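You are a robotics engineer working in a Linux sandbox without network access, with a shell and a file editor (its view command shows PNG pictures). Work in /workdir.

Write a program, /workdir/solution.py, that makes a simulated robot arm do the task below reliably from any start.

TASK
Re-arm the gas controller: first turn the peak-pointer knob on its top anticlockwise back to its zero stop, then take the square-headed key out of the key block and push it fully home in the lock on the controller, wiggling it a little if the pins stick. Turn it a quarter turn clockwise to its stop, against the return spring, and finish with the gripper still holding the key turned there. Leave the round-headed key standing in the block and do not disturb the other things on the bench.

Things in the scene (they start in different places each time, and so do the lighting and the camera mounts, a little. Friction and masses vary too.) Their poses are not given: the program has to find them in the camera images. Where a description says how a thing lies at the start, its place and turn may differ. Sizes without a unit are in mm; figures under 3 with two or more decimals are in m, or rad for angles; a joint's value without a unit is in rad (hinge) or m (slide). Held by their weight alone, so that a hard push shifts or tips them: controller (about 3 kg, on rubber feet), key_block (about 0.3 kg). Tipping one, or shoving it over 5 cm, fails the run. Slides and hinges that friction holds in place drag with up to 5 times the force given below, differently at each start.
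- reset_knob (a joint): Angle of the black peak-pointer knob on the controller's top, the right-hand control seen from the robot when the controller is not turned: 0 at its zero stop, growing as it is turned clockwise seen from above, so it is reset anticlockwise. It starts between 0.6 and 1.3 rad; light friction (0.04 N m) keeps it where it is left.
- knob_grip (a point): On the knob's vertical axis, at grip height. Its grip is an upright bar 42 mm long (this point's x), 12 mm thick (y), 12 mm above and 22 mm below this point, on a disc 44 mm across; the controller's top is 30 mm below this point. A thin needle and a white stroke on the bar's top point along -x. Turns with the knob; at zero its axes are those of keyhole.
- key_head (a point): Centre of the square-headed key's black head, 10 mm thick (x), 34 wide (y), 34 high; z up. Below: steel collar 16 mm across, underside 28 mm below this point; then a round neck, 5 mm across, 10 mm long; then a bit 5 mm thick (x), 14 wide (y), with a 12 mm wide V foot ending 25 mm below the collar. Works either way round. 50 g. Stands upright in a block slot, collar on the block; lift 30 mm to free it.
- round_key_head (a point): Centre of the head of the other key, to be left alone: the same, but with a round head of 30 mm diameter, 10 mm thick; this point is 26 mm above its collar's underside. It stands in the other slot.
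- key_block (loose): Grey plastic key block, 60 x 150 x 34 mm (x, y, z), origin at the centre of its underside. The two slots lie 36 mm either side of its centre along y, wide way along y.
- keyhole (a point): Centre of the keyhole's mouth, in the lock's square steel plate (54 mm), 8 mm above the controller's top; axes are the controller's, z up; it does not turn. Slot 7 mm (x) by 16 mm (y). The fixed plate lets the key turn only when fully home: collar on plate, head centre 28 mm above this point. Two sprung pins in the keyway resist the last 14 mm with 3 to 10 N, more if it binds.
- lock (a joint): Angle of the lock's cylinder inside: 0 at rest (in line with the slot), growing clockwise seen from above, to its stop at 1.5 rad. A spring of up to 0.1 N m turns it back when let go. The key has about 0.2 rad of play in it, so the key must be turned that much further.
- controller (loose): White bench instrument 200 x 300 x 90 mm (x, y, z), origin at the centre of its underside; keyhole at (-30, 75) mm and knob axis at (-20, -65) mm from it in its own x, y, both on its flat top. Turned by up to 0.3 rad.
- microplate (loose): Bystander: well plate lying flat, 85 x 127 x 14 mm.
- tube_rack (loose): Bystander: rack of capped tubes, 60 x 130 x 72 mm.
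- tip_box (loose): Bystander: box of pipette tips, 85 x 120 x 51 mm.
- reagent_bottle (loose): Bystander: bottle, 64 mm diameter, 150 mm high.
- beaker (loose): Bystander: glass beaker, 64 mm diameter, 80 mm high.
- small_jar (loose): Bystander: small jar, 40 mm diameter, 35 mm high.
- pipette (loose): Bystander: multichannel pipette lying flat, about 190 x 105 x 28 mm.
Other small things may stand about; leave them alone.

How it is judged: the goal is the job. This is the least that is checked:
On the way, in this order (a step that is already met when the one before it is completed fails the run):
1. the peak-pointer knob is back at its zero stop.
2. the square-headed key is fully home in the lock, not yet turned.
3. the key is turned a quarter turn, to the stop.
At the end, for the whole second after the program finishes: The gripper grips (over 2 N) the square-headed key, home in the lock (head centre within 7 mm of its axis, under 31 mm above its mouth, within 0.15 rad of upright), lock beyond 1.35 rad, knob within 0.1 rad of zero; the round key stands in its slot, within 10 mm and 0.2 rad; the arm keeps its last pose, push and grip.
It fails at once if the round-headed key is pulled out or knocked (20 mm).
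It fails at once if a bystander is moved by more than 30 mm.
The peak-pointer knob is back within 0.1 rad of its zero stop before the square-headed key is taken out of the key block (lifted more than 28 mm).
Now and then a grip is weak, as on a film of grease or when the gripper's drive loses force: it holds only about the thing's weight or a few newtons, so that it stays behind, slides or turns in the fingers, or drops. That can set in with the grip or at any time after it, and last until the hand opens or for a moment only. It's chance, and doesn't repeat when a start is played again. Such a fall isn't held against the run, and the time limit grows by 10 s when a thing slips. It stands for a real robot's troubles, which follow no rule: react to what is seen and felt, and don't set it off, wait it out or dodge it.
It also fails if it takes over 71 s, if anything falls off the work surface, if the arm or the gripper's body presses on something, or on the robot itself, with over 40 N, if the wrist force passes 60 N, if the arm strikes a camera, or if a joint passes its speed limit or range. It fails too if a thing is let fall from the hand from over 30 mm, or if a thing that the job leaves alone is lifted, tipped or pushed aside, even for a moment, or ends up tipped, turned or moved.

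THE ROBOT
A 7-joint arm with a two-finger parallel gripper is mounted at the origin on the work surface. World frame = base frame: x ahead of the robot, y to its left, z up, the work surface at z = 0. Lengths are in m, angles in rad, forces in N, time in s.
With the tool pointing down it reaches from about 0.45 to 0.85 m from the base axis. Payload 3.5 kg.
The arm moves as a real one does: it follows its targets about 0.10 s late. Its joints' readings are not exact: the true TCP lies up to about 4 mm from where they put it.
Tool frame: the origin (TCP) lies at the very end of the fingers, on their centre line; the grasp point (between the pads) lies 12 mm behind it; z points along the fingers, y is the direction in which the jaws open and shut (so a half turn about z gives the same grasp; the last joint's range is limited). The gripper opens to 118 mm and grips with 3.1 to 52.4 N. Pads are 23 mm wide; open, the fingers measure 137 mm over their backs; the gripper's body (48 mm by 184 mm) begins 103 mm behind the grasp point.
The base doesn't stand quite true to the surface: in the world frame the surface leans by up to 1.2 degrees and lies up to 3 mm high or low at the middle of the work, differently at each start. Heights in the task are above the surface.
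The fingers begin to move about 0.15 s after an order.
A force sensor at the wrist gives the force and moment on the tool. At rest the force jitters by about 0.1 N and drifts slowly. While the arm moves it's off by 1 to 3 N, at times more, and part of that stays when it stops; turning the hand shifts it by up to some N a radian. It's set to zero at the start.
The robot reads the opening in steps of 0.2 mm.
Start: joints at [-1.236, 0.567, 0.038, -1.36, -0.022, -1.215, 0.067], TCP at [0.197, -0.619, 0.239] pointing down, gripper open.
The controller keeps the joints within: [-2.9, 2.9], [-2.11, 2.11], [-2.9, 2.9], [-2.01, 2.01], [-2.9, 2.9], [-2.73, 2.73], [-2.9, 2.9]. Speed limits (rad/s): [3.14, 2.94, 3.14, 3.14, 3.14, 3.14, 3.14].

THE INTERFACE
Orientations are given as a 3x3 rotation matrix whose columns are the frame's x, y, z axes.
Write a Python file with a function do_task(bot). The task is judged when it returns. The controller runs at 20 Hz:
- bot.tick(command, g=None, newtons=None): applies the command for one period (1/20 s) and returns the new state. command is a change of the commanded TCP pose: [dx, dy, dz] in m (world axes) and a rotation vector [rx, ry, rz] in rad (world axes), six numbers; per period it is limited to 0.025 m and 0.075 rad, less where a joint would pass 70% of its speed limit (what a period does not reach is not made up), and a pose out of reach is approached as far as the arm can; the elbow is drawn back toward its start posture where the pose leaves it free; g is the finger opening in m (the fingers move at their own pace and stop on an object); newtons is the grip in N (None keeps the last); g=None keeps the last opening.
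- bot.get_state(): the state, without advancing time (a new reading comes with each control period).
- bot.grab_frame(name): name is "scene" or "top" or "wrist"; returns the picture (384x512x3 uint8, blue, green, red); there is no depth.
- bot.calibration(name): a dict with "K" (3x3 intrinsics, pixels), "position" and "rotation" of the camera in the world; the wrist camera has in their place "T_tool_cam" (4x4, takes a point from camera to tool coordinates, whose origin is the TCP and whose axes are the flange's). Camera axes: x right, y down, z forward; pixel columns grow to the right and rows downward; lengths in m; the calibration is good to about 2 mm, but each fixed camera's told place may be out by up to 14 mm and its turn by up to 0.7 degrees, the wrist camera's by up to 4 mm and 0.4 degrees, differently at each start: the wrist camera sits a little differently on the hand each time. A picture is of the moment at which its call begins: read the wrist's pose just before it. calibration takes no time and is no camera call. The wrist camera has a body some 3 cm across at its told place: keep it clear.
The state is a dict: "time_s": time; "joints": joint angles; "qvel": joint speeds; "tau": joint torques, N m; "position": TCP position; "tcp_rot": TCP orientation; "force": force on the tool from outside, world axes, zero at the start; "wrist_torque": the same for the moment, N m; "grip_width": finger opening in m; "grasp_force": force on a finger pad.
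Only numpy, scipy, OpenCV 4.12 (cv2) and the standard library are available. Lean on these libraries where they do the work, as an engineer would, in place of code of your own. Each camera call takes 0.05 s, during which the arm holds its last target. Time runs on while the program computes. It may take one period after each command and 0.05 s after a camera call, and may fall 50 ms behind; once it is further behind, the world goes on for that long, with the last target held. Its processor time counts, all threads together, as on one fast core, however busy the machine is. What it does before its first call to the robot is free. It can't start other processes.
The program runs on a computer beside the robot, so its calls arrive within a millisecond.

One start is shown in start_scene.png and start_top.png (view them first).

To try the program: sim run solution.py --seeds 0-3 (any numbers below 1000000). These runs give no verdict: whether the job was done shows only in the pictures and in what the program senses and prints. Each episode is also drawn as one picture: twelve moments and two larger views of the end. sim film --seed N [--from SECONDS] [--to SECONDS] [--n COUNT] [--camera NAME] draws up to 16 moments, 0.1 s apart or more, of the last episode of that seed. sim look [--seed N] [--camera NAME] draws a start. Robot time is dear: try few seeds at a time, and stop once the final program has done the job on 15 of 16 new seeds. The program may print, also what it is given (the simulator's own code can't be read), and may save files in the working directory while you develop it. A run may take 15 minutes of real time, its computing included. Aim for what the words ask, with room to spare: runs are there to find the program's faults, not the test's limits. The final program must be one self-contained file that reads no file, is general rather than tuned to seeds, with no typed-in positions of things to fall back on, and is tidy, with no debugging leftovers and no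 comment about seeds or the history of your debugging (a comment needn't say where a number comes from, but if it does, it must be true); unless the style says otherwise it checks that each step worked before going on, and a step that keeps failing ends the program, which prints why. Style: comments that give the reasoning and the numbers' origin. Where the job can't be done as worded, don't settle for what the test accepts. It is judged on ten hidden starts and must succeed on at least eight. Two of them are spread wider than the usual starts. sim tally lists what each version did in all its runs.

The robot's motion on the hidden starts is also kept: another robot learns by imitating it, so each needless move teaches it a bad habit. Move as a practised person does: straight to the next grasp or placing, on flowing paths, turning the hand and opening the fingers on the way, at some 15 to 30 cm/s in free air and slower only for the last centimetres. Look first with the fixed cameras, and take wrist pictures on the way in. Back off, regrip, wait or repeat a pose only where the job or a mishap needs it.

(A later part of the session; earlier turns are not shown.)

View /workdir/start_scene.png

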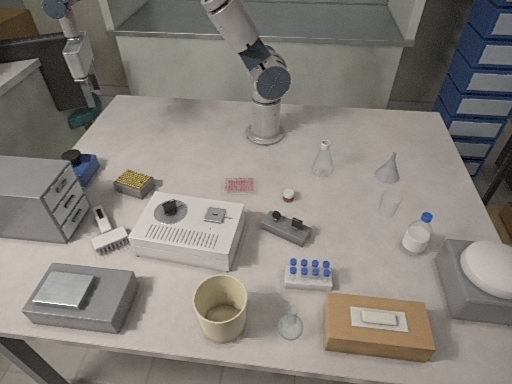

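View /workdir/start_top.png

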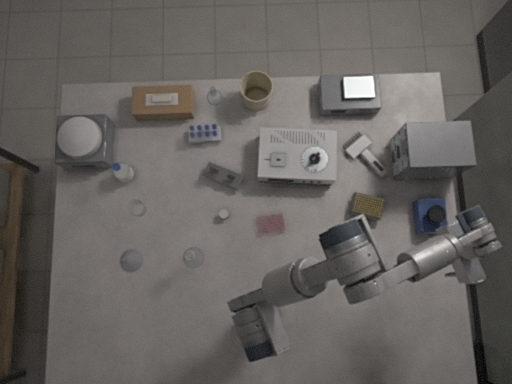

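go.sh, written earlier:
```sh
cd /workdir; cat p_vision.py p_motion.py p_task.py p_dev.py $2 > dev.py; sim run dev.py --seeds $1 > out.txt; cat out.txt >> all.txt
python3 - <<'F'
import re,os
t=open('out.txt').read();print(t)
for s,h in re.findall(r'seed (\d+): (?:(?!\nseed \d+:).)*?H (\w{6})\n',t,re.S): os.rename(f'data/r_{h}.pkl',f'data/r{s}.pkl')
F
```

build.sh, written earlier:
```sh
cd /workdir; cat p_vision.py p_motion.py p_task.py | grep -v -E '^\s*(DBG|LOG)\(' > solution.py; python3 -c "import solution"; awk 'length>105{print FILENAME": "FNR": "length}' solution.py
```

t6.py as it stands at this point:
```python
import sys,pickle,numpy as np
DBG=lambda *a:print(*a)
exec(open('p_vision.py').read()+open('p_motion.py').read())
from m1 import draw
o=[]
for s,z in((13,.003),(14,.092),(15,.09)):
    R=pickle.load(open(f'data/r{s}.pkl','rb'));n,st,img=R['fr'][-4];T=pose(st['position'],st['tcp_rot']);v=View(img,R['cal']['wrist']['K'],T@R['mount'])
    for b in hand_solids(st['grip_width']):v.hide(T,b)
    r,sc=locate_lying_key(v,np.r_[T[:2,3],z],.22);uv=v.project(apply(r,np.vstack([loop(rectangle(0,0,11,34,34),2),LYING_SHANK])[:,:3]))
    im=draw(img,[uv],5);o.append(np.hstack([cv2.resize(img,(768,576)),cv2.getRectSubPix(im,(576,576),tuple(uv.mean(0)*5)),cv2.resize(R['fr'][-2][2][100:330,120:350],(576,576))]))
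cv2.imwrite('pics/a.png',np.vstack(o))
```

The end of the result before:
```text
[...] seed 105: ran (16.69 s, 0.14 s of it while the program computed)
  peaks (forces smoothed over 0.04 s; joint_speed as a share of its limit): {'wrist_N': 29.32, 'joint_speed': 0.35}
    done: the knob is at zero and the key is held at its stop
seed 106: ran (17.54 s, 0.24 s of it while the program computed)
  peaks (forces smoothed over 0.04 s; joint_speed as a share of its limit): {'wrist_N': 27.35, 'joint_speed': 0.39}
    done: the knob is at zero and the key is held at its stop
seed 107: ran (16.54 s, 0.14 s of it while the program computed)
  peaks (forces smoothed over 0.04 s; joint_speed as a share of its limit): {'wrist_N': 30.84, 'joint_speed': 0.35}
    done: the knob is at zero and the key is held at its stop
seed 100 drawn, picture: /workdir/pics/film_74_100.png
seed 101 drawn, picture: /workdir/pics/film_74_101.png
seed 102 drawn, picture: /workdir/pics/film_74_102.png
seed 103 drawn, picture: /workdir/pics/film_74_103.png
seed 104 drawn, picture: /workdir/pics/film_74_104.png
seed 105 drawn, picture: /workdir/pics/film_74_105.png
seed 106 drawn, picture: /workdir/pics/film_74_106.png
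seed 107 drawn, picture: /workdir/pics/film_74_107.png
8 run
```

```bash
cd /workdir; sim run solution.py --seeds 108-115 | tee f2.txt | grep -v -e printed -e drawn; python3 - <<'E'
import re,cv2,numpy as np
F=[cv2.imread(p) for p in re.findall(r'picture: (\S+)',open('f1.txt').read()+open('f2.txt').read())]
W=[cv2.resize(f[675:,:600],(480,360)) for f in F];cv2.imwrite('pics/a.png',np.vstack([np.hstack(W[i:i+4]) for i in range(0,16,4)]))
D=[]
for f in F:
    a,b=[cv2.cvtColor(x,cv2.COLOR_BGR2GRAY) for x in(f[:225,:300],f[450:675,900:])];D.append(cv2.resize(np.dstack([b,b,a]),(480,360),interpolation=cv2.INTER_CUBIC))
cv2.imwrite('pics/b.png',np.vstack([np.hstack(D[i:i+4]) for i in range(0,16,4)]))
E
sim tally | tail -8
```

View /workdir/pics/a.png

View /workdir/pics/b.png

```text
seed 108: ran (18.75 s, 0.15 s of it while the program computed)
  peaks (forces smoothed over 0.04 s; joint_speed as a share of its limit): {'wrist_N': 35.42, 'joint_speed': 0.36}
    the grip on the key weakened
    done: the knob is at zero and the key is held at its stop
seed 109: ran (16.6 s, 0.15 s of it while the program computed)
  peaks (forces smoothed over 0.04 s; joint_speed as a share of its limit): {'wrist_N': 32.01, 'joint_speed': 0.35}
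    done: the knob is at zero and the key is held at its stop
seed 110: ran (16.15 s, 0.15 s of it while the program computed)
  peaks (forces smoothed over 0.04 s; joint_speed as a share of its limit): {'wrist_N': 30.94, 'joint_speed': 0.44}
    done: the knob is at zero and the key is held at its stop
seed 111: ran (16.74 s, 0.14 s of it while the program computed)
  peaks (forces smoothed over 0.04 s; joint_speed as a share of its limit): {'wrist_N': 29.53, 'joint_speed': 0.35}
    done: the knob is at zero and the key is held at its stop
seed 112: ran (16.54 s, 0.14 s of it while the program computed)
  peaks (forces smoothed over 0.04 s; joint_speed as a share of its limit): {'wrist_N': 34.28, 'joint_speed': 0.35}
    done: the knob is at zero and the key is held at its stop
seed 113: ran (17.38 s, 0.13 s of it while the program computed)
  peaks (forces smoothed over 0.04 s; joint_speed as a share of its limit): {'wrist_N': 33.56, 'joint_speed': 0.35}
    done: the knob is at zero and the key is held at its stop
seed 114: ran (15.95 s, 0.15 s of it while the program computed)
  peaks (forces smoothed over 0.04 s; joint_speed as a share of its limit): {'wrist_N': 28.87, 'joint_speed': 0.36}
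    done: the knob is at zero and the key is held at its stop
seed 115: ran (16.9 s, 0.15 s of it while the program computed)
  peaks (forces smoothed over 0.04 s; joint_speed as a share of its limit): {'wrist_N': 29.96, 'joint_speed': 0.43}
    done: the knob is at zero and the key is held at its stop
8 run
version 9, dev.py: 3 runs, on seeds 13-15; peak wrist force 50 N, highest fall 66 mm, largest shift of a thing to be left alone 8 mm
version 10, dev.py: 3 runs, on seeds 13-15; peak wrist force 61 N, highest fall 109 mm, largest shift of a thing to be left alone 8 mm
version 11, dev.py: 5 runs, on seeds 13-14,16-18; peak wrist force 65 N, highest fall 101 mm, largest shift of a thing to be left alone 7 mm
version 12, dev.py: 4 runs, on seeds 13-14,16-17; peak wrist force 36 N, highest fall 110 mm, largest shift of a thing to be left alone 4 mm
version 13, dev.py: 2 runs, on seeds 19-20; peak wrist force 47 N, highest fall 0 mm, largest shift of a thing to be left alone 7 mm
version 14, dev.py: 1 runs, on seeds 19; peak wrist force 51 N, highest fall 0 mm, largest shift of a thing to be left alone 1 mm
version 15, dev.py: 4 runs, on seeds 21-24; peak wrist force 36 N, highest fall 0 mm, largest shift of a thing to be left alone 8 mm
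version 16, solution.py as it stands: 16 runs, on seeds 100-115; peak wrist force 35 N, highest fall 0 mm, largest shift of a thing to be left alone 7 mm
```

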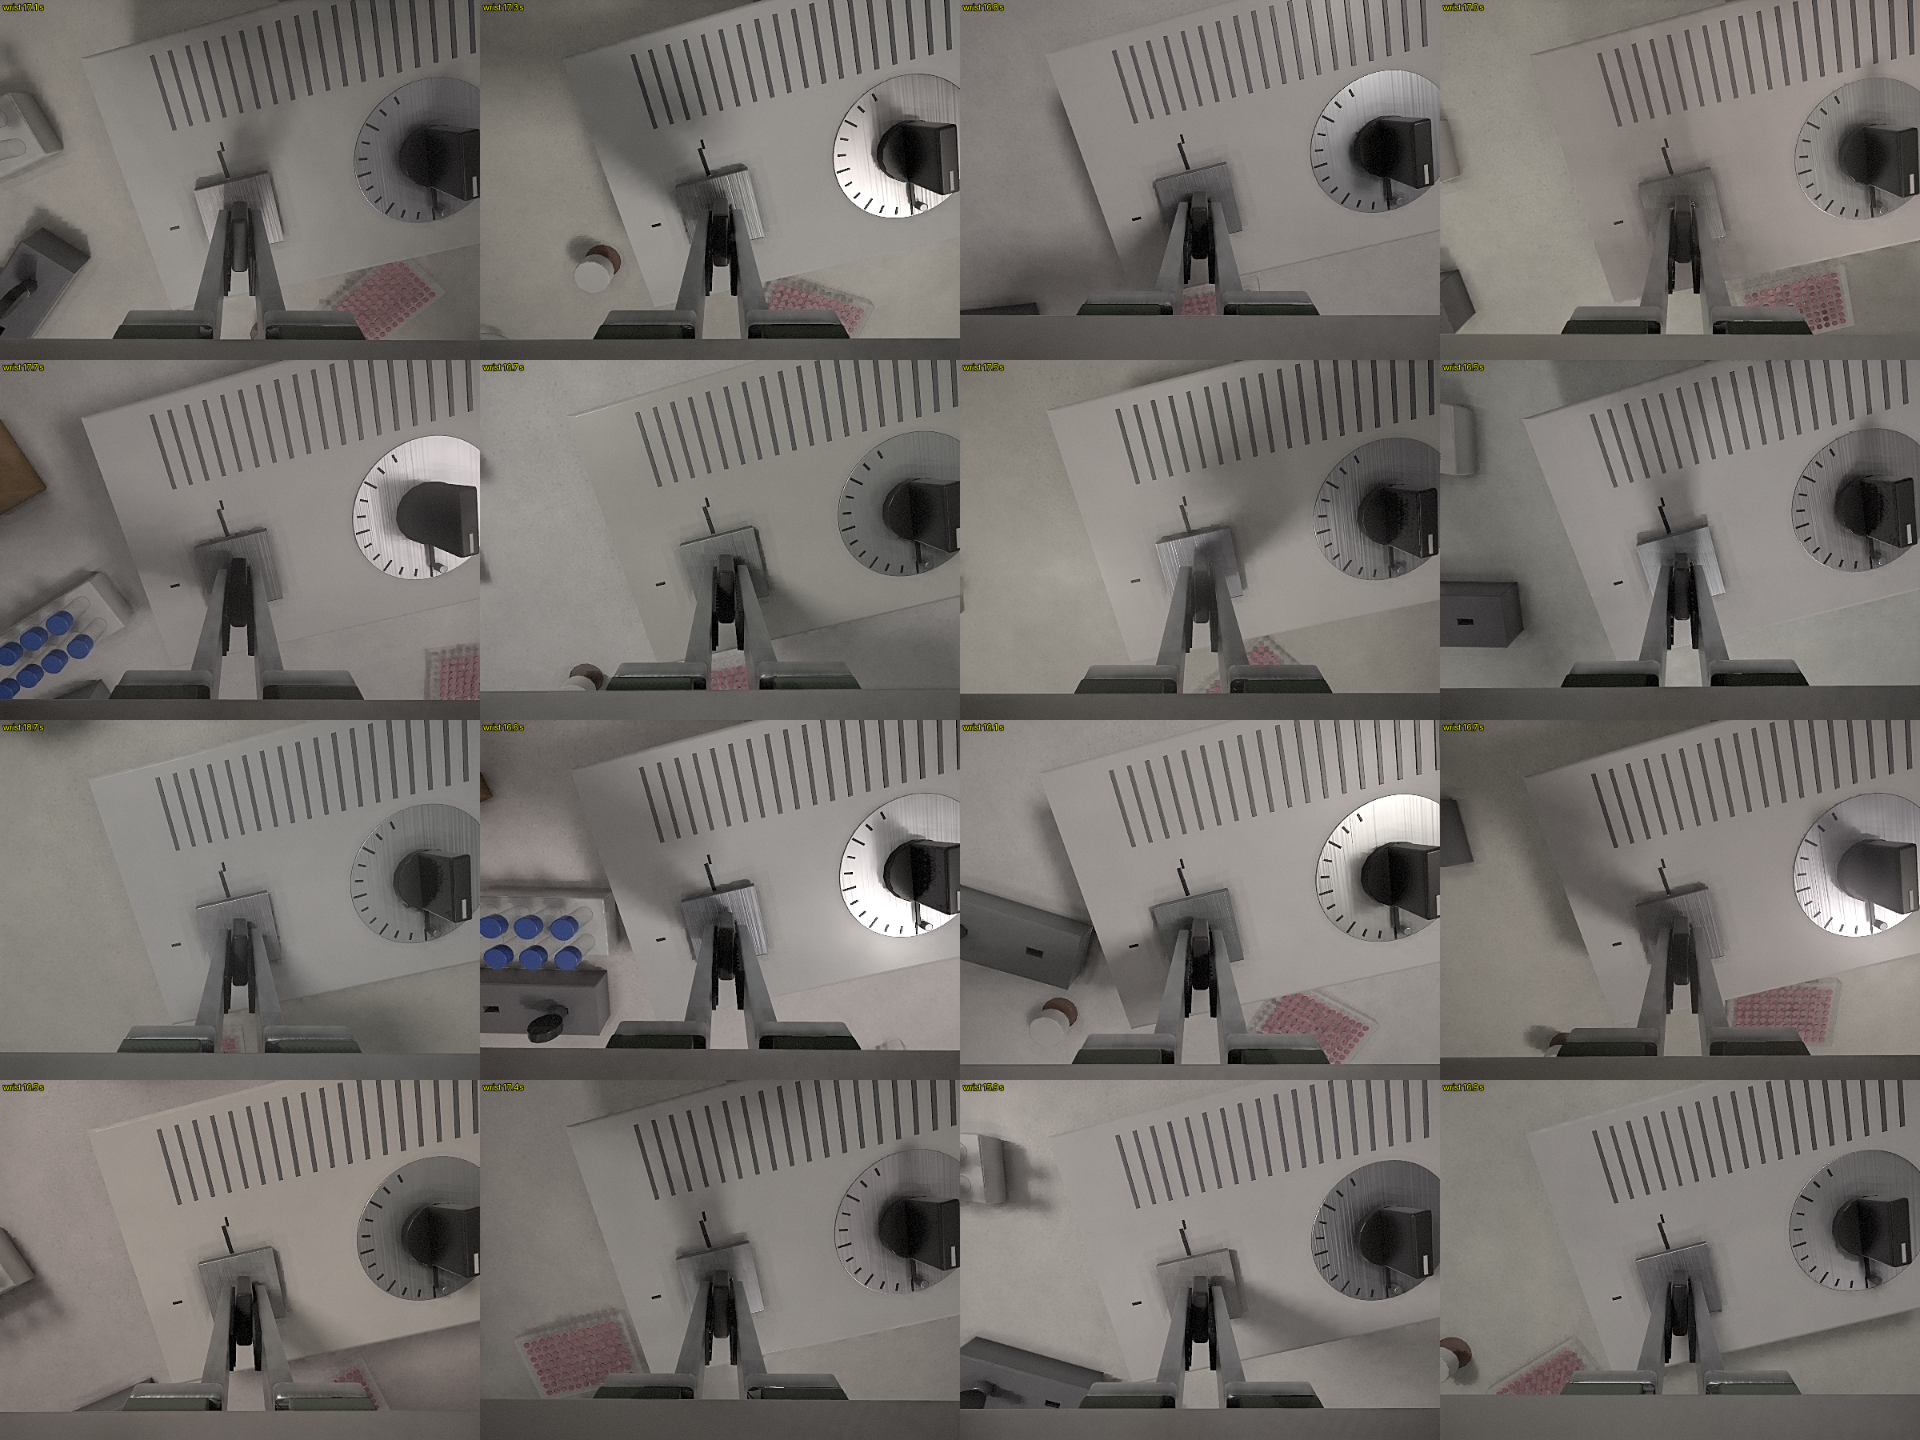

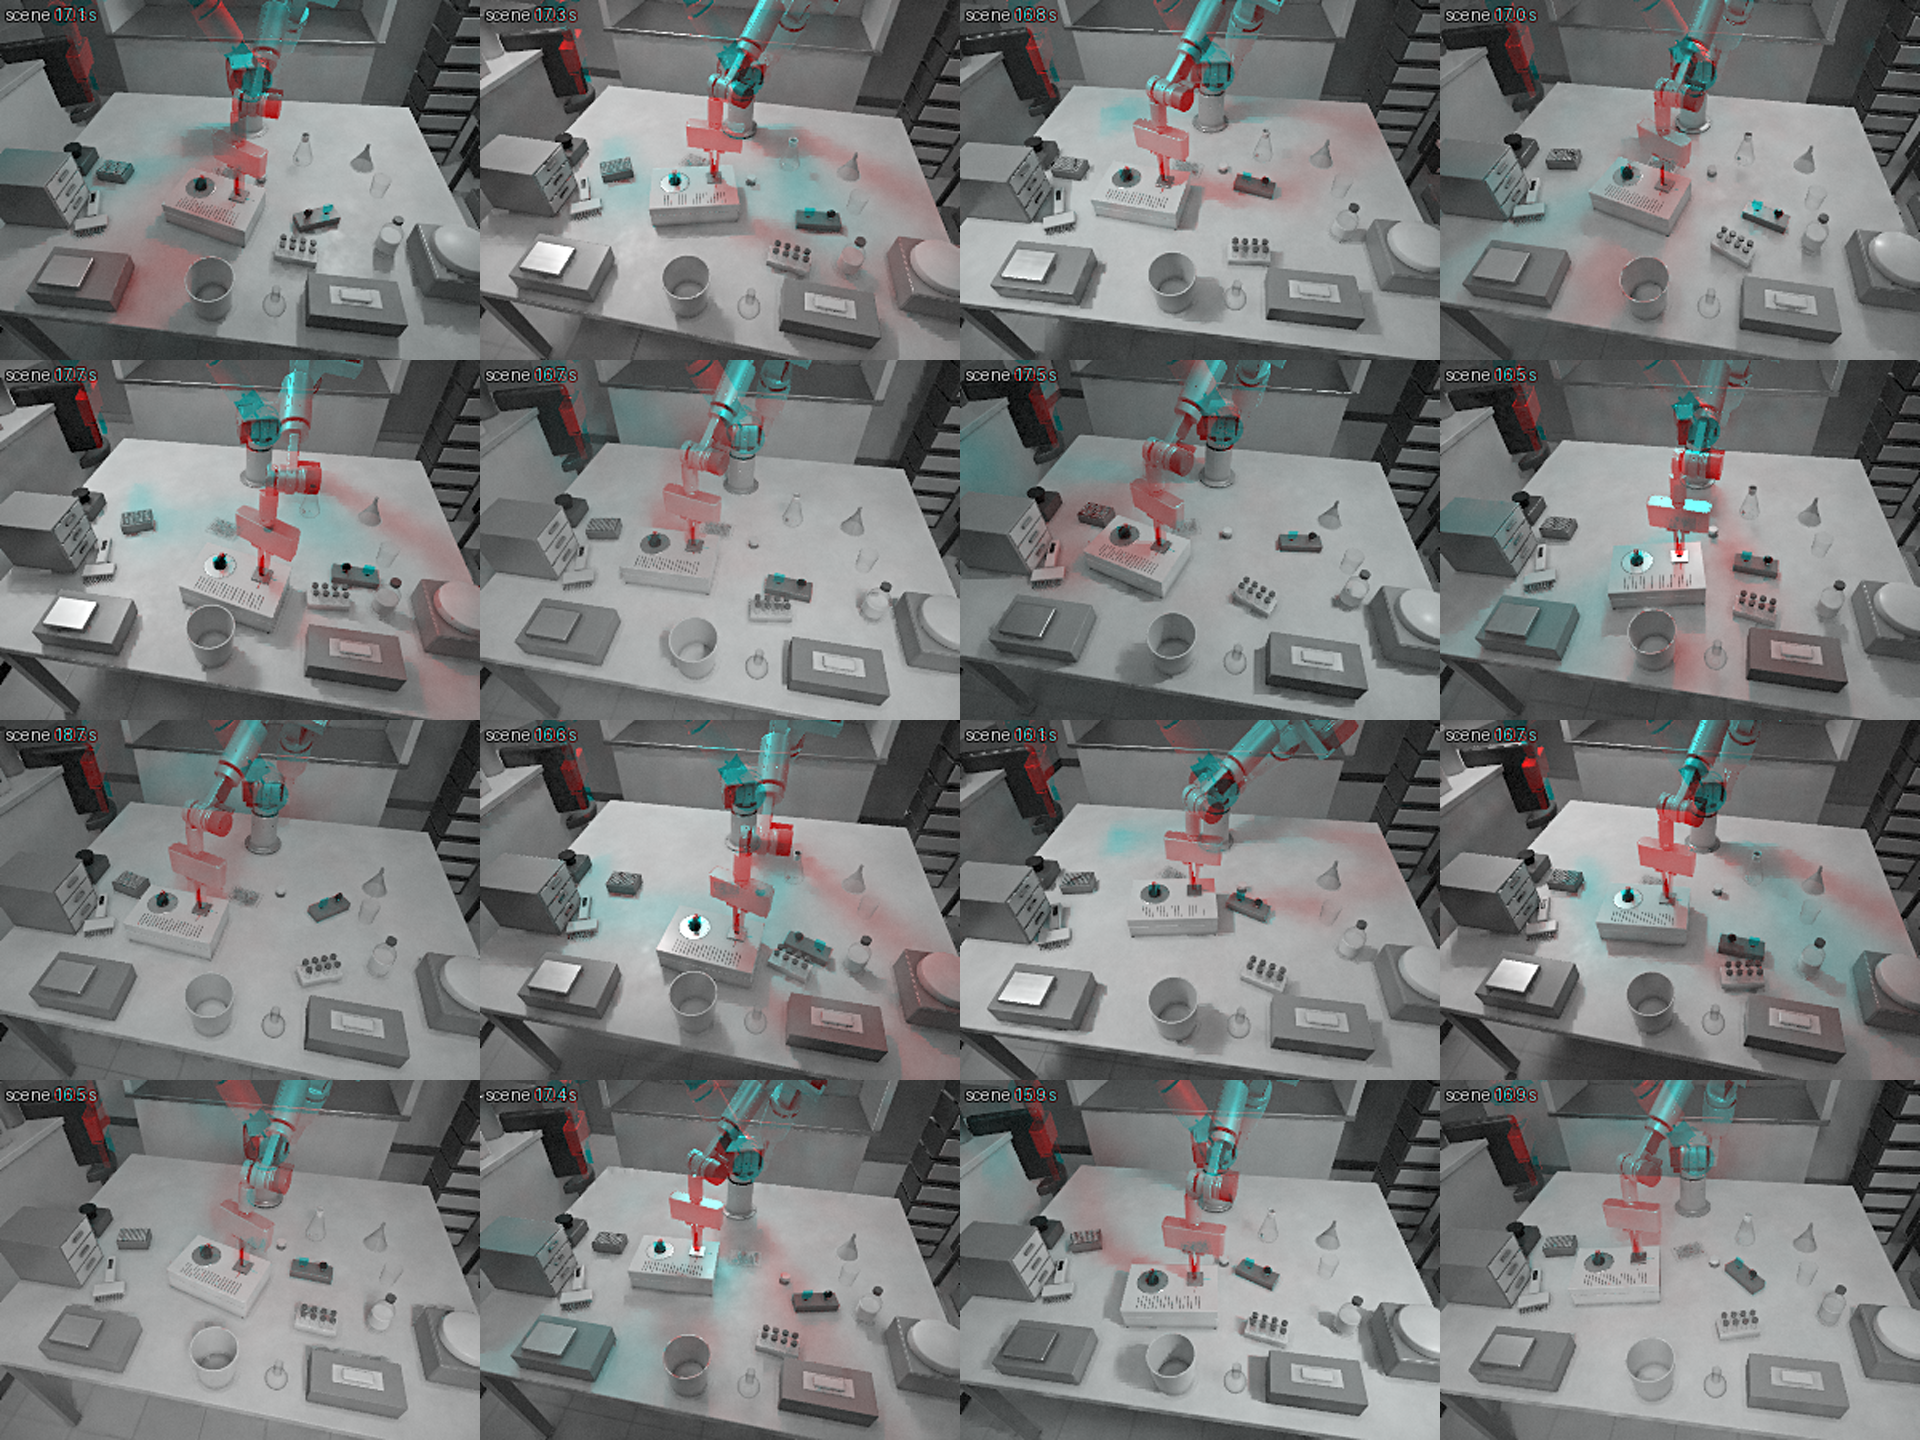

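```bash
cd /workdir && sim tally; cat p_motion.py
```

```bash
cd /workdir && sed -n 1,420p p_task.py
```

```bash
cd /workdir && cat go.sh build.sh show.py summ.py; ls . data | head -120
```

```text
versions 1-4: 22 runs
version 5, dev.py: 6 runs, on seeds 1-6; peak wrist force 60 N, highest fall 0 mm, largest shift of a thing to be left alone 4 mm
version 6, dev.py: 10 runs, on seeds 3-12; peak wrist force 40 N, highest fall 0 mm, largest shift of a thing to be left alone 4 mm
version 7, dev.py: 3 runs, on seeds 13-15; peak wrist force 32 N, highest fall 96 mm, largest shift of a thing to be left alone 7 mm
version 8, dev.py: 3 runs, on seeds 13-15; peak wrist force 33 N, highest fall 60 mm, largest shift of a thing to be left alone 8 mm
version 9, dev.py: 3 runs, on seeds 13-15; peak wrist force 50 N, highest fall 66 mm, largest shift of a thing to be left alone 8 mm
version 10, dev.py: 3 runs, on seeds 13-15; peak wrist force 61 N, highest fall 109 mm, largest shift of a thing to be left alone 8 mm
version 11, dev.py: 5 runs, on seeds 13-14,16-18; peak wrist force 65 N, highest fall 101 mm, largest shift of a thing to be left alone 7 mm
version 12, dev.py: 4 runs, on seeds 13-14,16-17; peak wrist force 36 N, highest fall 110 mm, largest shift of a thing to be left alone 4 mm
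version 13, dev.py: 2 runs, on seeds 19-20; peak wrist force 47 N, highest fall 0 mm, largest shift of a thing to be left alone 7 mm
version 14, dev.py: 1 runs, on seeds 19; peak wrist force 51 N, highest fall 0 mm, largest shift of a thing to be left alone 1 mm
version 15, dev.py: 4 runs, on seeds 21-24; peak wrist force 36 N, highest fall 0 mm, largest shift of a thing to be left alone 8 mm
version 16, solution.py as it stands: 16 runs, on seeds 100-115; peak wrist force 35 N, highest fall 0 mm, largest shift of a thing to be left alone 7 mm


# -------------------------------------------------------------------------------------- motion

DT = 0.05
SPEED = 0.28      # cruising speed in free air
TURN_RATE = 1.25  # leaves room for corrections under the limit of 0.075 rad a period
RAMP = 0.45       # time to reach cruising speed
LAG = 0.10        # how late the arm follows
FRICTION_ERROR = np.repeat([0.003, 0.01], 3)  # what joint friction leaves, from logged moves
DOWN = pose(rotation=np.diag([1.0, -1.0, -1.0]))
XY, Z, LEAN, YAW = slice(0, 2), 2, slice(3, 5), 5


def coordinates(tool):
    """A tool pose as (x, y, z, lean about x, lean about y, yaw), in which moves can be added."""
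    axis = np.cross(UP, -tool[:3, 2])
    sine = np.linalg.norm(axis)
    lean = axis * np.arctan2(sine, -tool[2, 2]) / max(sine, 1e-12)
    yaw = yaw_of(pose(rotation=turn(-lean)) @ tool @ DOWN)
    ahead = np.arctan2(tool[1, 3], tool[0, 3])  # the last joint's range is centred on this yaw
    return np.r_[tool[:3, 3], lean[:2], ahead + (yaw - ahead + np.pi) % (2 * np.pi) - np.pi]


def tool_pose(c):
    return pose(c[:3], turn(np.r_[c[LEAN], 0]), c[YAW]) @ DOWN


def along(index, amount):
    change = np.zeros(6)
    change[index] = amount
    return change


def progress(time, duration):
    """Share of a move done at `time`: a steady cruise between two raised-cosine ramps."""
    time, ramp = np.clip(time, 0, duration), min(RAMP, duration / 2)
    if time > duration / 2:
        return 1 - progress(duration - time, duration)
    if time > ramp:
        return (time - ramp / 2) / (duration - ramp)
    return (time - ramp / np.pi * np.sin(np.pi * time / ramp)) / 2 / (duration - ramp)


def travel_time(change):
    cruise = max(np.linalg.norm(change[:3]) / SPEED, np.linalg.norm(change[3:]) / TURN_RATE)
    return cruise + RAMP if cruise > RAMP else max(2 * np.sqrt(cruise * RAMP), 0.25)


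class Arm:
    """Drives the tool along a sum of overlapping smooth moves.

    Moves add up, so corners are rounded, and a correction from a picture blends into the move
    under way with no stop.
    """

    def __init__(self, bot):
        self.bot = bot
        self.state = bot.get_state()
        calibration = bot.calibration("wrist")
        self.intrinsics = calibration["K"]
        self.mount = calibrate_mount(bot.grab_frame("wrist"), calibration, self.width)
        self.commanded = self.tool
        self.goal = coordinates(self.tool)  # where all the moves under way will end
        self.moves = []                     # (start time, duration, change)
        self.clock = 0.0
        self.recent = [self.goal] * (round(LAG / DT) + 1)  # the references of the last LAG seconds
        self.trim, self.make_up = np.zeros(6), np.zeros(6)
        self.push = None                    # in contact: the least and most to press down with
        self.yields = True                  # in contact: whether to give way sideways
        self.opening = self.squeeze = None
        self.tare()

    @property
    def tool(self):
        return pose(self.state["position"], self.state["tcp_rot"])

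    @property
    def width(self):
        return self.state["grip_width"]

    @property
    def force(self):
        return self.state["force"] - self.zero["force"]

    @property
    def twist(self):
        return self.state["wrist_torque"][2] - self.zero["wrist_torque"][2]

    @property
    def time_left(self):
        return max([start + duration - self.clock for start, duration, _ in self.moves] + [0])

    def tare(self):
        self.zero = self.state

    def reference(self, time):
        return self.goal - sum(change * (1 - progress(time - start, duration))
                               for start, duration, change in self.moves)

    def move_by(self, change, duration=None, delay=0.0):
        self.moves.append((self.clock + delay, duration or travel_time(change), change))
        self.goal = self.goal + change

    def move_to(self, tool, duration=None):
        self.move_by(coordinates(tool) - self.goal, duration)

    def arc_to(self, tool, height, rise_first):
        """Rise to `height`, cross, and sink to `tool`; cross only after a rise of `rise_first`."""
        target = coordinates(tool)
        up, down = along(Z, height - self.goal[Z]), along(Z, target[Z] - height)
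        across = target - self.goal - up - down
        start = 0.0
        while progress(start, travel_time(up)) * up[Z] < min(rise_first, up[Z]):
            start += DT
        self.move_by(up)
        self.move_by(across, delay=start)
        self.move_by(down, max(travel_time(down), 0.8), max(start + travel_time(across) - RAMP, start))

    def halt(self):
        self.goal, self.moves = self.reference(self.clock), []

    def press_here(self, push):
        """Stop on what was just met.  The target has run ahead; draw it back to 0.5 mm deep."""
        self.halt()
        self.goal[Z] = max(self.goal[Z], self.tool[Z, 3] - 0.5 * MM - self.trim[Z])
        self.push = push

    def leave_contact(self):
        """Go back to position control from where the contact has led the arm."""
        if self.push is not None:
            self.goal, self.trim = self.goal + self.trim, np.zeros(6)
        self.push, self.yields = None, True

    def fingers(self, opening, squeeze=None):
        self.opening, self.squeeze = opening, squeeze

    def advance_clock(self):
        self.clock += DT
        self.moves = [move for move in self.moves if move[0] + move[1] > self.clock - LAG]
        self.recent = self.recent[1:] + [self.reference(self.clock)]

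    def step(self, lead=0.0):
        """One control period."""
        if self.push is None:
            # Joint friction leaves the tool 2 to 3 mm off its target; integrate that away.  At
            # speed the error says more about the lag than about friction, so the trim fades.
            late = self.recent[0]
            speed = np.linalg.norm((self.recent[-1] - late)[:3] * (1, 1, 0.4)) / LAG
            slow = 1 / (1 + (speed / 0.025) ** 2)
            error = late - coordinates(self.tool)
            if np.linalg.norm(self.state["force"]) < 10:  # never wind up against an obstacle
                trim = self.trim + 0.15 * (slow * np.clip(error, -0.003, 0.003) - (1 - slow) * self.trim)
                self.trim = np.clip(trim, -FRICTION_ERROR, FRICTION_ERROR)
                # Larger errors are commands cut short by a joint limit: make them up for good.
                lost = error - np.clip(error, -2.5 * FRICTION_ERROR, 2.5 * FRICTION_ERROR)
                self.make_up += 0.15 * lost + trim - self.trim
        else:
            # Give way to forces beyond those allowed (sideways, the sensor's error).  In contact
            # the arm measured 12 N/mm, so 0.02 mm/N removes a quarter of the excess each period.
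            excess = self.force - np.clip(self.force, (-2, -2, self.push[0]), (2, 2, self.push[1]))
            self.trim[:3] += np.clip(0.02 * excess, -0.6, 0.6) * MM * (self.yields, self.yields, 1)
        self.advance_clock()
        target = self.reference(self.clock + lead) + self.trim + self.make_up
        change = difference(self.commanded, tool_pose(target))
        change /= max(1, np.linalg.norm(change[:3]) / 0.0245, np.linalg.norm(change[3:]) / 0.074)
        self.commanded = displaced(self.commanded, change)
        self.state = self.bot.tick(change, self.opening, self.squeeze)
        LOG(self)

    def run(self, leave=0.0):
        """Follow the moves until only `leave` seconds of them are left."""
        while self.time_left > leave + 1e-6:
            self.step()

    def wait(self, longest, until=lambda: False):
        for _ in range(round(longest / DT)):
            if until():
                break
            self.step()
        return until()

    def look(self):
        """A wrist picture.  The call holds the target for a period, so aim half a period ahead."""
        self.step(lead=DT / 2)
        self.state = self.bot.get_state()
        view = View(self.bot.grab_frame("wrist"), self.intrinsics, self.tool @ self.mount, self.tool)
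        for solid in hand_solids(self.width):
            view.hide(self.tool, solid)
        self.advance_clock()
        self.state = self.bot.get_state()
        return view


def fixed_view(bot, name):
    told = bot.calibration(name)
    return View(bot.grab_frame(name), told["K"], pose(told["position"], np.array(told["rotation"])))
```

```text


# ---------------------------------------------------------------------------------------- task

TRIES = 4
OPENING = 0.044     # clears the knob's 42 mm bar whichever way it lies
KNOB_SQUEEZE = 30   # on 23 mm pads this holds 0.7 N m, against 0.2 N m of friction at worst
KEY_SQUEEZE = 45
KNOB_GRASP = pose((0, 0, -0.012)) @ DOWN  # fingertips 10 mm above the knob's disc
KEY_DEPTH = 0.012   # fingertips below the head's centre: 5 mm short of its lower edge
KEY_THICKNESS, BAR_THICKNESS = 0.010, 0.012
IN_SLOT = 0.014     # the pins' range; a key stopped farther out has caught on the plate
HOME_MARGIN = 0.004  # the key was felt home up to 3.4 mm from where the camera put it
ROUGH_FIT = 0.28    # support in pictures blurred by motion was 0.3 or more: enough to steer by
GOOD_FIT = 0.52     # in sharp ones it was about 0.6 to 0.9: needed before any contact
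LYING_FIT = 0.7     # a lying key in plain view scored 0.73 to 0.94, other things up to 0.65
PROBES = np.array([0, 3, -3, 6, -6]) * MM  # pictures show the mouth 9.5 mm wide: +-2 mm each
SEATED = (10, 14)   # push that keeps the key home against the pins' 10 N


class Slip(Exception):
    """The key is no longer held as it should be."""


class Job:
    """The steps of the task, and what is known so far of where things are."""

    def __init__(self, bot):
        top, scene = fixed_view(bot, "top"), fixed_view(bot, "scene")
        self.controller, self.block, self.lead = survey(top, scene)
        self.surveyed = self.controller
        self.arm = Arm(bot)
        self.knob = 0.95  # the middle of its range, until it has been seen
        self.held = None  # the key's pose in the tool frame

    # What the wrist pictures say

    def see_controller(self, view, span=0.0):
        found, support = locate_controller(view, self.controller, span)
        if support > ROUGH_FIT:
            self.controller = found
        return support > GOOD_FIT

    def see_knob(self, view, span=0.0):
        good = self.see_controller(view, span)
        angle = knob_angle(view, self.controller)
        if angle is not None:
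            self.knob = angle
        return good and angle is not None

    def see_block(self, view, span=0.0):
        found, support = locate_block(view, self.block, span)
        if support > GOOD_FIT and self.held is None:
            # Until the key has been touched, each good picture has a vote on which head is which.
            self.lead += heads_match(view, found) - heads_match(view, found @ pose(yaw=np.pi))
            if self.lead < 0:
                found, self.lead = found @ pose(yaw=np.pi), -self.lead
        if support > ROUGH_FIT:
            self.block = found
        return support > GOOD_FIT

    def see_key_and_lock(self, view, span=0.0):
        self.check_key()
        slide = head_slide(view, view.tool @ self.held)
        # Up to 3 mm is the reading's scatter, and only a push can move the key up in the fingers.
        if slide is not None and (abs(slide) if self.arm.push else slide) > 3 * MM:
            self.held = self.held @ pose((0, 0, -slide))
        view.hide(view.tool @ self.held, 1.2 * SQUARE_HEAD)
        return self.see_controller(view, span)

    # Moves shared by the steps

    def home_in(self, see, target, span):
        """Correct the move under way toward `target()` from two pictures, the second one close."""
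        arm = self.arm
        arm.run(leave=0.75)
        for count in range(2 + TRIES):
            seen = see(arm.look(), span if count < 2 else max(span, 0.02))
            change = coordinates(target()) - arm.goal
            arm.move_by(change, max(travel_time(change), min(arm.time_left, 0.6)))
            if count and seen and np.linalg.norm(change[XY]) < 6 * MM:
                return
            arm.run(leave=0.0 if count else 0.35)
        raise Failure("the wrist camera cannot make out the target")

    def grip(self, thickness, squeeze):
        """Finish the descent and close the fingers; True if they hold something that thick."""
        arm = self.arm
        arm.tare()
        while arm.time_left > DT:  # the fingers start 0.15 s after the order, when the arm is there
            arm.step()
            if arm.force[Z] > 15:
                arm.halt()
                arm.move_by(along(Z, 0.02))
                arm.run()
                return False
        arm.fingers(0.0, squeeze)
        arm.wait(0.15)
        arm.tare()  # the arm has stopped and the pads do not touch yet
        arm.wait(0.5, lambda: arm.width < thickness + 0.012)
        arm.push = (-3, 3)
        return arm.wait(0.6, lambda: self.firm(thickness))

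    def firm(self, thickness):
        arm = self.arm
        return abs(arm.width - thickness) < 1.5 * MM and arm.state["grasp_force"] > 0.7 * arm.squeeze

    def release(self, opening=OPENING):
        arm = self.arm
        clear = min(arm.width + 3 * MM, opening - MM)
        arm.fingers(opening)
        arm.wait(0.6, lambda: arm.width > clear)
        arm.leave_contact()

    def check_key(self):
        if self.arm.width < 7 * MM:
            raise Slip("the key slid out of the fingers")

    def turn_to_stop(self, angle, doubt, thickness):
        """Turn the held thing until its stop, `angle` +- `doubt` away, is felt; True if it was."""
        arm, way = self.arm, np.sign(angle)
        arm.move_by(along(YAW, way * max(abs(angle) - doubt, 0)))
        arm.move_by(along(YAW, way * 2 * doubt), 2 * doubt / 0.3 + RAMP, max(arm.time_left - 0.35, 0))
        while arm.moves and abs(arm.width - thickness) < 2 * MM:  # a weak grip is prised open
            arm.step()
            if -way * arm.twist > 0.3:  # friction and spring take at most 0.2 N m
                break
        arm.halt()
        return -way * arm.twist > 0.3

    # The steps

    def reset_knob(self):
        arm = self.arm

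        def grasp():
            return self.controller @ KNOB_GRIP @ pose(yaw=-self.knob) @ KNOB_GRASP

        def hover():
            return raised(grasp(), 0.04)  # fingertips 16 mm above the bar

        # Staying at the start's height clears the tall things and keeps the knob in view ahead of
        # the fingertips.  The top camera may be off by 14 mm and 0.7 degrees at 1.75 m: 35 mm.
        arm.fingers(OPENING, KNOB_SQUEEZE)
        arm.arc_to(hover(), arm.goal[Z], 0)
        self.home_in(self.see_knob, hover, span=0.045)
        for _ in range(TRIES):
            arm.move_to(grasp(), 0.7)
            # The pads give about 0.02 rad, and the reading of the stroke is good to about 0.05.
            felt = (self.grip(BAR_THICKNESS, KNOB_SQUEEZE)
                    and self.turn_to_stop(max(self.knob, 0) + 0.02, 0.08, BAR_THICKNESS))
            if felt:
                self.knob = yaw_of(self.controller) - coordinates(arm.tool)[YAW]
            self.release()
            self.see_knob(arm.look())  # what is seen after letting go overrules what was felt
            if self.knob < (0.08 if felt else 0.03):
                return
            print("the knob is not at zero: gripping it again")
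        raise Failure("the knob would not turn to zero")

    def over_block(self):
        return raised(key_grasp(self.block @ KEY_IN_BLOCK), 0.045)  # fingertips 16 mm above the head

    def reach_block(self):
        # The top camera is off by about as much at the block as it proved to be at the
        # controller, and both stand on the same leaning bench.
        place = self.block[:3, 3] + difference(self.surveyed, self.controller)[:3]
        place[Z] = self.controller[Z, 3] - CONTROLLER_HEIGHT + BLOCK_HEIGHT
        self.block = pose(place, self.controller[:3, :3], yaw_of(self.block) - yaw_of(self.controller))
        # The fingertips clear the knob's bar after rising 24 mm.
        self.arm.arc_to(self.over_block(), self.arm.goal[Z] + 0.05, 0.024)
        self.home_in(self.see_block, self.over_block, span=0.035)
        return self.block @ KEY_IN_BLOCK

    def take_key(self, key, duration=0.75):
        self.arm.move_to(key_grasp(key), duration)
        gripped = self.grip(KEY_THICKNESS, KEY_SQUEEZE)
        # The pads centre and square the head; along them it stays where it stood.
        x, _, z = apply(inverse(self.arm.tool), key[:3, 3])
        self.held = pose((x, 0, z)) @ DOWN @ pose(yaw=-np.pi / 2)
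        DBG('held', x * 1000, _ * 1000, z * 1000)
        if not gripped:
            raise Slip("the grip on the key is not firm")

    def home(self):
        """The tool's pose when the held key is home."""
        return self.controller @ KEY_HOME @ inverse(self.held)

    def above_home(self):
        return self.arm.tool[Z, 3] - self.home()[Z, 3]

    def over_lock(self):
        return raised(self.home(), BIT_LENGTH + 0.010)

    def carry_key(self):
        arm, start = self.arm, self.arm.goal.copy()
        # The foot crosses 30 mm above the plate; after 60 mm of rise it is above the other key.
        arm.leave_contact()
        arm.arc_to(self.over_lock(), self.over_lock()[Z, 3] + 0.020, 0.06)
        while arm.time_left > 0.7:
            arm.step()
            self.check_key()
            if not self.firm(KEY_THICKNESS) and arm.reference(arm.clock)[Z] < start[Z] + 0.018:
                arm.halt()  # the bit is still in its slot, so the key can simply be set down
                arm.move_by(start - arm.goal)
                arm.run()
                raise Slip("the grip on the key weakened")
        self.home_in(self.see_key_and_lock, self.over_lock, span=0.0)

    def aim(self, offset):
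        """Hold the key's foot 5 mm over the keyhole, shifted by `offset`."""
        arm = self.arm
        arm.leave_contact()
        arm.move_to(raised(self.home(), BIT_LENGTH + 0.005))
        arm.move_by(np.r_[offset, 0, 0, 0], 0.3, delay=0.25)
        arm.run()
        arm.tare()

    def push_in(self, speed=0.015):
        """Lower the key until it meets more than the pins' 10 N; True if it did.

        Meeting the plate gave a force peak of up to 1.3 N for each mm/s, hence the low speed and
        the creep over the last 4 mm.
        """
        arm = self.arm
        drop = max(min(arm.goal[Z], arm.tool[Z, 3]) - self.home()[Z, 3] - HOME_MARGIN, 0)
        duration = drop / speed + RAMP
        arm.move_by(along(Z, -drop), duration)
        arm.move_by(along(Z, -0.012), 1.4, delay=duration - 0.35)
        while arm.moves and arm.force[Z] < 15:
            arm.step()
            self.check_key()
            if self.above_home() < BIT_LENGTH - 0.006 or arm.force[Z] > 5:  # now the slot guides it
                arm.push = (-np.inf, 12)
        arm.press_here(SEATED)
        DBG('home', (arm.tool[:3, 3] - self.home()[:3, 3]) * 1000, arm.force)
        return arm.force[Z] >= 15

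    def wiggle(self):
        """Rock the key within its play under a firmer push, until sticking pins let it pass."""
        arm = self.arm
        arm.push = (18, 24)
        for swing in (0.05, -0.1, 0.1, -0.05):
            arm.move_by(along(YAW, swing), 0.4)
            arm.run()
        arm.push = SEATED

    def regrip_in_lock(self):
        """Open and close on the key where the lock holds it."""
        key = raised(self.controller @ KEY_HOME, max(self.above_home(), 0))
        self.arm.push = (0, 0)
        self.release(0.024)
        self.take_key(key, 0.4)

    def insert_key(self):
        arm = self.arm
        # The pads leave the key's place uncertain only along the slot, so that is where to probe.
        offsets = list(PROBES)
        arm.run(leave=0.15)
        if arm.push is None:
            arm.tare()
        for attempt in range(2 * TRIES):
            stopped = self.push_in() if attempt else self.push_in(speed=0.03)
            if stopped and self.firm(KEY_THICKNESS) and abs(self.above_home()) < HOME_MARGIN:
                return
            before = self.held
            self.see_key_and_lock(arm.look())
            if self.above_home() > IN_SLOT:
                if not offsets:
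                    break
                print("the key caught on the plate: lifting it to try again")
                self.aim(offsets.pop(0) * self.controller[:3, 1])
            elif self.held is not before or not self.firm(KEY_THICKNESS):
                print("the grip gave way under the push: gripping the key again")
                self.regrip_in_lock()
            elif stopped and self.above_home() < HOME_MARGIN:
                return
            elif stopped:
                print("the pins stick: wiggling the key")
                self.wiggle()
                if self.above_home() < HOME_MARGIN:
                    return
                arm.push = (0, 0)
                arm.wait(1.0, lambda: arm.force[Z] < 3)
        raise Failure("the key would not go home in the lock")

    def turn_key(self):
        arm = self.arm
        for tries_left in reversed(range(TRIES)):
            start = arm.goal[YAW]
            # With the key's play and the pads' give, the stop at 1.5 rad is felt at about 1.8.
            felt = self.turn_to_stop(-1.8, 0.12, KEY_THICKNESS)
            view = arm.look()
            angle = lock_angle(view, self.controller) if self.see_key_and_lock(view) else None
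            DBG('end', felt, yaw_of(arm.tool @ DOWN) - yaw_of(self.home() @ DOWN), arm.force, arm.twist)
            # The lock's needle decides; if it cannot be read, the stop must be felt far enough round.
            turned = (felt and start - arm.goal[YAW] > 1.65) if angle is None else angle > 1.45
            if turned and self.firm(KEY_THICKNESS):
                return
            if not tries_left:
                raise Failure("the key could not be held firmly at its stop")
            print("the key is not held firmly at the stop: turning back to seat it again")
            arm.move_by(along(YAW, start - arm.goal[YAW]))  # let go here, the spring would spin it
            arm.run()
            if felt and not turned:  # blocked early: it was not quite home
                self.wiggle()
            self.regrip_in_lock()
            self.insert_key()

    # After a slip

    def find_key(self):
        """Let go, find the key, and return its pose standing in a slot with the hand over it."""
        arm = self.arm
        arm.halt()
        self.release()
        if np.linalg.norm(difference(arm.tool, self.block @ KEY_IN_BLOCK)[:3]) < 0.016:
            return self.block @ KEY_IN_BLOCK  # it never left the block, nor the fingers
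        # Look from where it was lost, then from higher up along the way it was carried.
        a, b = self.controller[:3, 3], self.block[:3, 3]
        for place, height in ((arm.goal, 0.18), ((a + b) / 2, 0.26), (a, 0.26), (b, 0.26)):
            arm.fingers(0.1)
            arm.move_to(pose(np.r_[place[XY], height], yaw=arm.goal[YAW]) @ DOWN)
            arm.run()
            view = arm.look()
            if standing_match(view, self.block @ KEY_IN_BLOCK) > 0.42:  # empty, it gave under 0.3
                arm.fingers(OPENING)
                arm.arc_to(self.over_block(), height, 0)
                self.home_in(self.see_block, self.over_block, span=0.015)
                return self.block @ KEY_IN_BLOCK
            rest, score = self.see_lying_key(view)
            if score > LYING_FIT:
                return self.recover(rest)
            on_pins = raised(self.controller @ KEY_HOME, 0.011)
            if standing_match(view, on_pins) > 0.6:  # empty, the brushed plate gave 0.46
                return self.go_over(on_pins)
        raise Failure("the key fell and is not to be seen")

    def see_lying_key(self, view):
        """The best sighting of the key on the controller, on the block or on the bench."""
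        def level(place):
            if np.linalg.norm(apply(inverse(self.controller @ KNOB_GRIP), place)[XY]) < 0.035:
                return None  # the black knob can pass for the head
            for thing, half in ((self.controller, (0.1, 0.15)), (self.block, (0.03, 0.075))):
                if np.all(np.abs(apply(inverse(thing), place)[XY]) < half):
                    return thing[Z, 3]
            return bench

        bench = (self.controller[Z, 3] - CONTROLLER_HEIGHT + self.block[Z, 3] - BLOCK_HEIGHT) / 2
        below = view.tool[XY, 3]
        return max((locate_lying_key(view, np.r_[below, z], 0.22, lambda p, z=z: level(p) == z)
                    for z in (bench, self.block[Z, 3], self.controller[Z, 3])), key=lambda f: f[1])

    def touch_down(self, tool, push=(-3, 3)):
        """Lower to about `tool` until something is touched; returns the TCP's height there."""
        arm = self.arm
        arm.tare()
        arm.move_to(raised(tool, 0.013), 2 * travel_time(along(Z, tool[Z, 3] - arm.goal[Z])))
        arm.move_by(along(Z, -0.024), 2.4, delay=arm.time_left - 0.3)
        while arm.moves and arm.force[Z] < 6:
            arm.step()
        height = arm.tool[Z, 3]
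        DBG('touch', (height - tool[Z, 3]) * 1000, arm.force)
        arm.press_here(push)
        for _ in range(20):  # the joints stick on reversing, so help the force control along
            if arm.force[Z] < push[1]:
                break
            arm.move_by(along(Z, 0.3 * MM), DT)
            arm.step()
        return height

    def look_down_on(self, rest, grasp, opening):
        """Go over a lying key and sight it again; `grasp` is a tool pose in its resting frame."""
        arm, height = self.arm, self.controller[Z, 3] + 0.065  # above the knob
        arm.arc_to(raised(rest @ grasp, height - rest[Z, 3]), max(arm.goal[Z], height), 0.02)
        arm.wait(0.5, lambda: arm.tool[Z, 3] > height - 0.015)
        arm.fingers(0.07)  # out of the camera's way
        arm.run()
        rest, score = locate_lying_key(arm.look(), rest[:3, 3], 0.025)
        if score < LYING_FIT:
            raise Slip("the fallen key is not where it seemed to be")
        arm.fingers(opening)
        arm.move_to(raised(rest @ grasp, height - rest[Z, 3]))
        return rest

    def pick_lying_key(self, rest, grasp, thickness):
        """Grip a lying key from the sides, with the fingertips just off the surface."""
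        arm = self.arm
        rest = self.look_down_on(rest, grasp, thickness + 0.012)
        rest = raised(rest, self.touch_down(rest @ grasp) - (rest @ grasp)[Z, 3])
        if not self.grip(thickness, KEY_SQUEEZE):
            raise Slip("the fingers missed the fallen key")
        self.held = inverse(arm.tool) @ rest @ KEY_LYING
        self.held[1, 3] = 0  # the pads centre it
        arm.leave_contact()

    def finger_room(self, tool, opening):
        """Gap between the fingers and the nearest known thing taller than their tips; the way out."""
        half = opening / MM / 2 + 10
        tips = apply(tool, box((-12, 0, 12), np.linspace(-half, half, 9), [0]) * MM)
        gaps = [(1.0, UP)]
        for thing, size in ((self.controller, (0.1, 0.15)), (self.controller @ KEYHOLE, 0.027),
                            (self.controller @ KNOB_GRIP, 0.022), (self.block, (0.03, 0.075)),
                            (self.block @ pose((0, -0.036, 0.026)), (0.008, 0.015))):
            if thing[Z, 3] > tool[Z, 3] + 0.004:
                places = apply(inverse(thing), tips)[:, XY]
                beyond = np.abs(places) - size
                side = beyond.mean(0).argmax()
                gaps.append((beyond.max(1).min(), thing[:3, side] * np.sign(places[:, side].mean())))
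        return min(gaps, key=lambda gap: gap[0])

    def top_grasp(self, rest, x):
        """Tool pose pointing down at `x` along a lying key, if possible with the camera over the bit."""
        grasp = pose((x, 0, 0), yaw=np.pi) @ DOWN
        twist = coordinates(rest @ grasp)[YAW] - np.arctan2(rest[1, 3], rest[0, 3])
        return grasp if abs(twist) < 2.4 else grasp @ pose(yaw=np.pi)  # the last joint ends at 2.9

    def slide_clear(self, rest, way):
        """Draw a key that lies against something 40 mm away, under the closed fingertips."""
        arm = self.arm
```

```text
cd /workdir; cat p_vision.py p_motion.py p_task.py p_dev.py $2 > dev.py; sim run dev.py --seeds $1 > out.txt; cat out.txt >> all.txt
python3 - <<'F'
import re,os
t=open('out.txt').read();print(t)
for s,h in re.findall(r'seed (\d+): (?:(?!\nseed \d+:).)*?H (\w{6})\n',t,re.S): os.rename(f'data/r_{h}.pkl',f'data/r{s}.pkl')
F
cd /workdir; cat p_vision.py p_motion.py p_task.py | grep -v -E '^\s*(DBG|LOG)\(' > solution.py; python3 -c "import solution"; awk 'length>105{print FILENAME": "FNR": "length}' solution.py
import sys,pickle,numpy as np
exec(open('p_vision.py').read()+open('p_motion.py').read())
np.set_printoptions(precision=1,suppress=True,linewidth=200,floatmode='fixed',sign=' ')
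R=pickle.load(open(f'data/r{sys.argv[1]}.pkl','rb'));a,b,k=map(float,sys.argv[2:5]);L=[]
for s,ref,trim,f,tw in R['log'][::int(k)]:
    c=coordinates(pose(s['position'],s['tcp_rot']))
    L.append((s['time_s'],'z%.1f yaw%.3f e%s tr%s F%s tw%.2f w%.1f g%.1f'%(c[2]*1000,c[5],((c-ref)*1000)[[0,1,2,5]],trim[:3]*1000,f,tw,s['grip_width']*1000,s['grasp_force'])))
for t,m in sorted(L+R['msg'],key=lambda x:x[0]):
    if a<=t<=b:print('%.2f'%t,m)
f=[cv2.putText(x[2].copy(),'%.2f'%x[1]['time_s'],(5,20),0,.7,(0,0,255),2) for x in R['fr'][3:] if a<=x[1]['time_s']<=b][:20]
if f:
    f+=[f[0]*0]*(-len(f)%4);cv2.imwrite('pics/a.png',np.vstack([np.hstack(f[i:i+4]) for i in range(0,len(f),4)]))
import re,pickle,os,sys
t=open('/workdir/out.txt').read()
for b in re.split(r'\n(?=seed \d+:)',t):
    s=re.match(r'seed (\d+)',b)[1];L=b.split('\n');print(L[0],L[1][L[1].find('{'):])
    print('   sup',*[x for x in re.findall(r'locate \S+ (\S+)',b)],'| slide',*re.findall(r'slide (\S+)',b),'| knob',*re.findall(r'\d knob (\S+)',b),'| lock',*re.findall(r'\d lock (\S+)',b))
    for l in L[3:]:
        if l.strip() and not re.search(r'\d (locate|slide|knob|lock|mount|survey) |drawn|H \w{6}$|^\d+ run',l):print(l)
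    if 'stopped at' not in L[0]:
        R=pickle.load(open(f'/workdir/data/r{s}.pkl','rb'));p=0;o=[]
        for l in R['log']:
            g=l[0]['grasp_force']
            if abs(g-p)>3:o.append('%.2f:%.0f'%(l[0]['time_s'],g));p=g
        print('    g',*o)
.:
all.txt
build.sh
data
dev.py
ed.py
f1.txt
f2.txt
go.sh
kin.py
m1.py
m2.py
out.txt
p0.txt
p1.txt
p_dev.py
p_motion.py
p_task.py
p_vision.py
pics
probe0.py
probe1.py
show.py
solution.py
start_scene.png
start_top.png
summ.py
t1.py
t2.py
t3.py
t4.py
t5.py
t6.py
t7.py
t8.py
vis0.py
x_drop.py
x_drop0.py
x_f.py

data:
r0.pkl
r1.pkl
r10.pkl
r11.pkl
r12.pkl
r13.pkl
r14.pkl
r15.pkl
r16.pkl
r17.pkl
r18.pkl
r19.pkl
r2.pkl
r20.pkl
r21.pkl
r22.pkl
r23.pkl
r24.pkl
r3.pkl
r4.pkl
r5.pkl
r6.pkl
r7.pkl
r8.pkl
r9.pkl
s0.pkl
s1.pkl
s10.pkl
s11.pkl
s12.pkl
s13.pkl
s14.pkl
s15.pkl
s2.pkl
s3.pkl
s4.pkl
s5.pkl
s6.pkl
s7.pkl
s8.pkl
s9.pkl
w0.pkl
w14.pkl
w8.pkl
```

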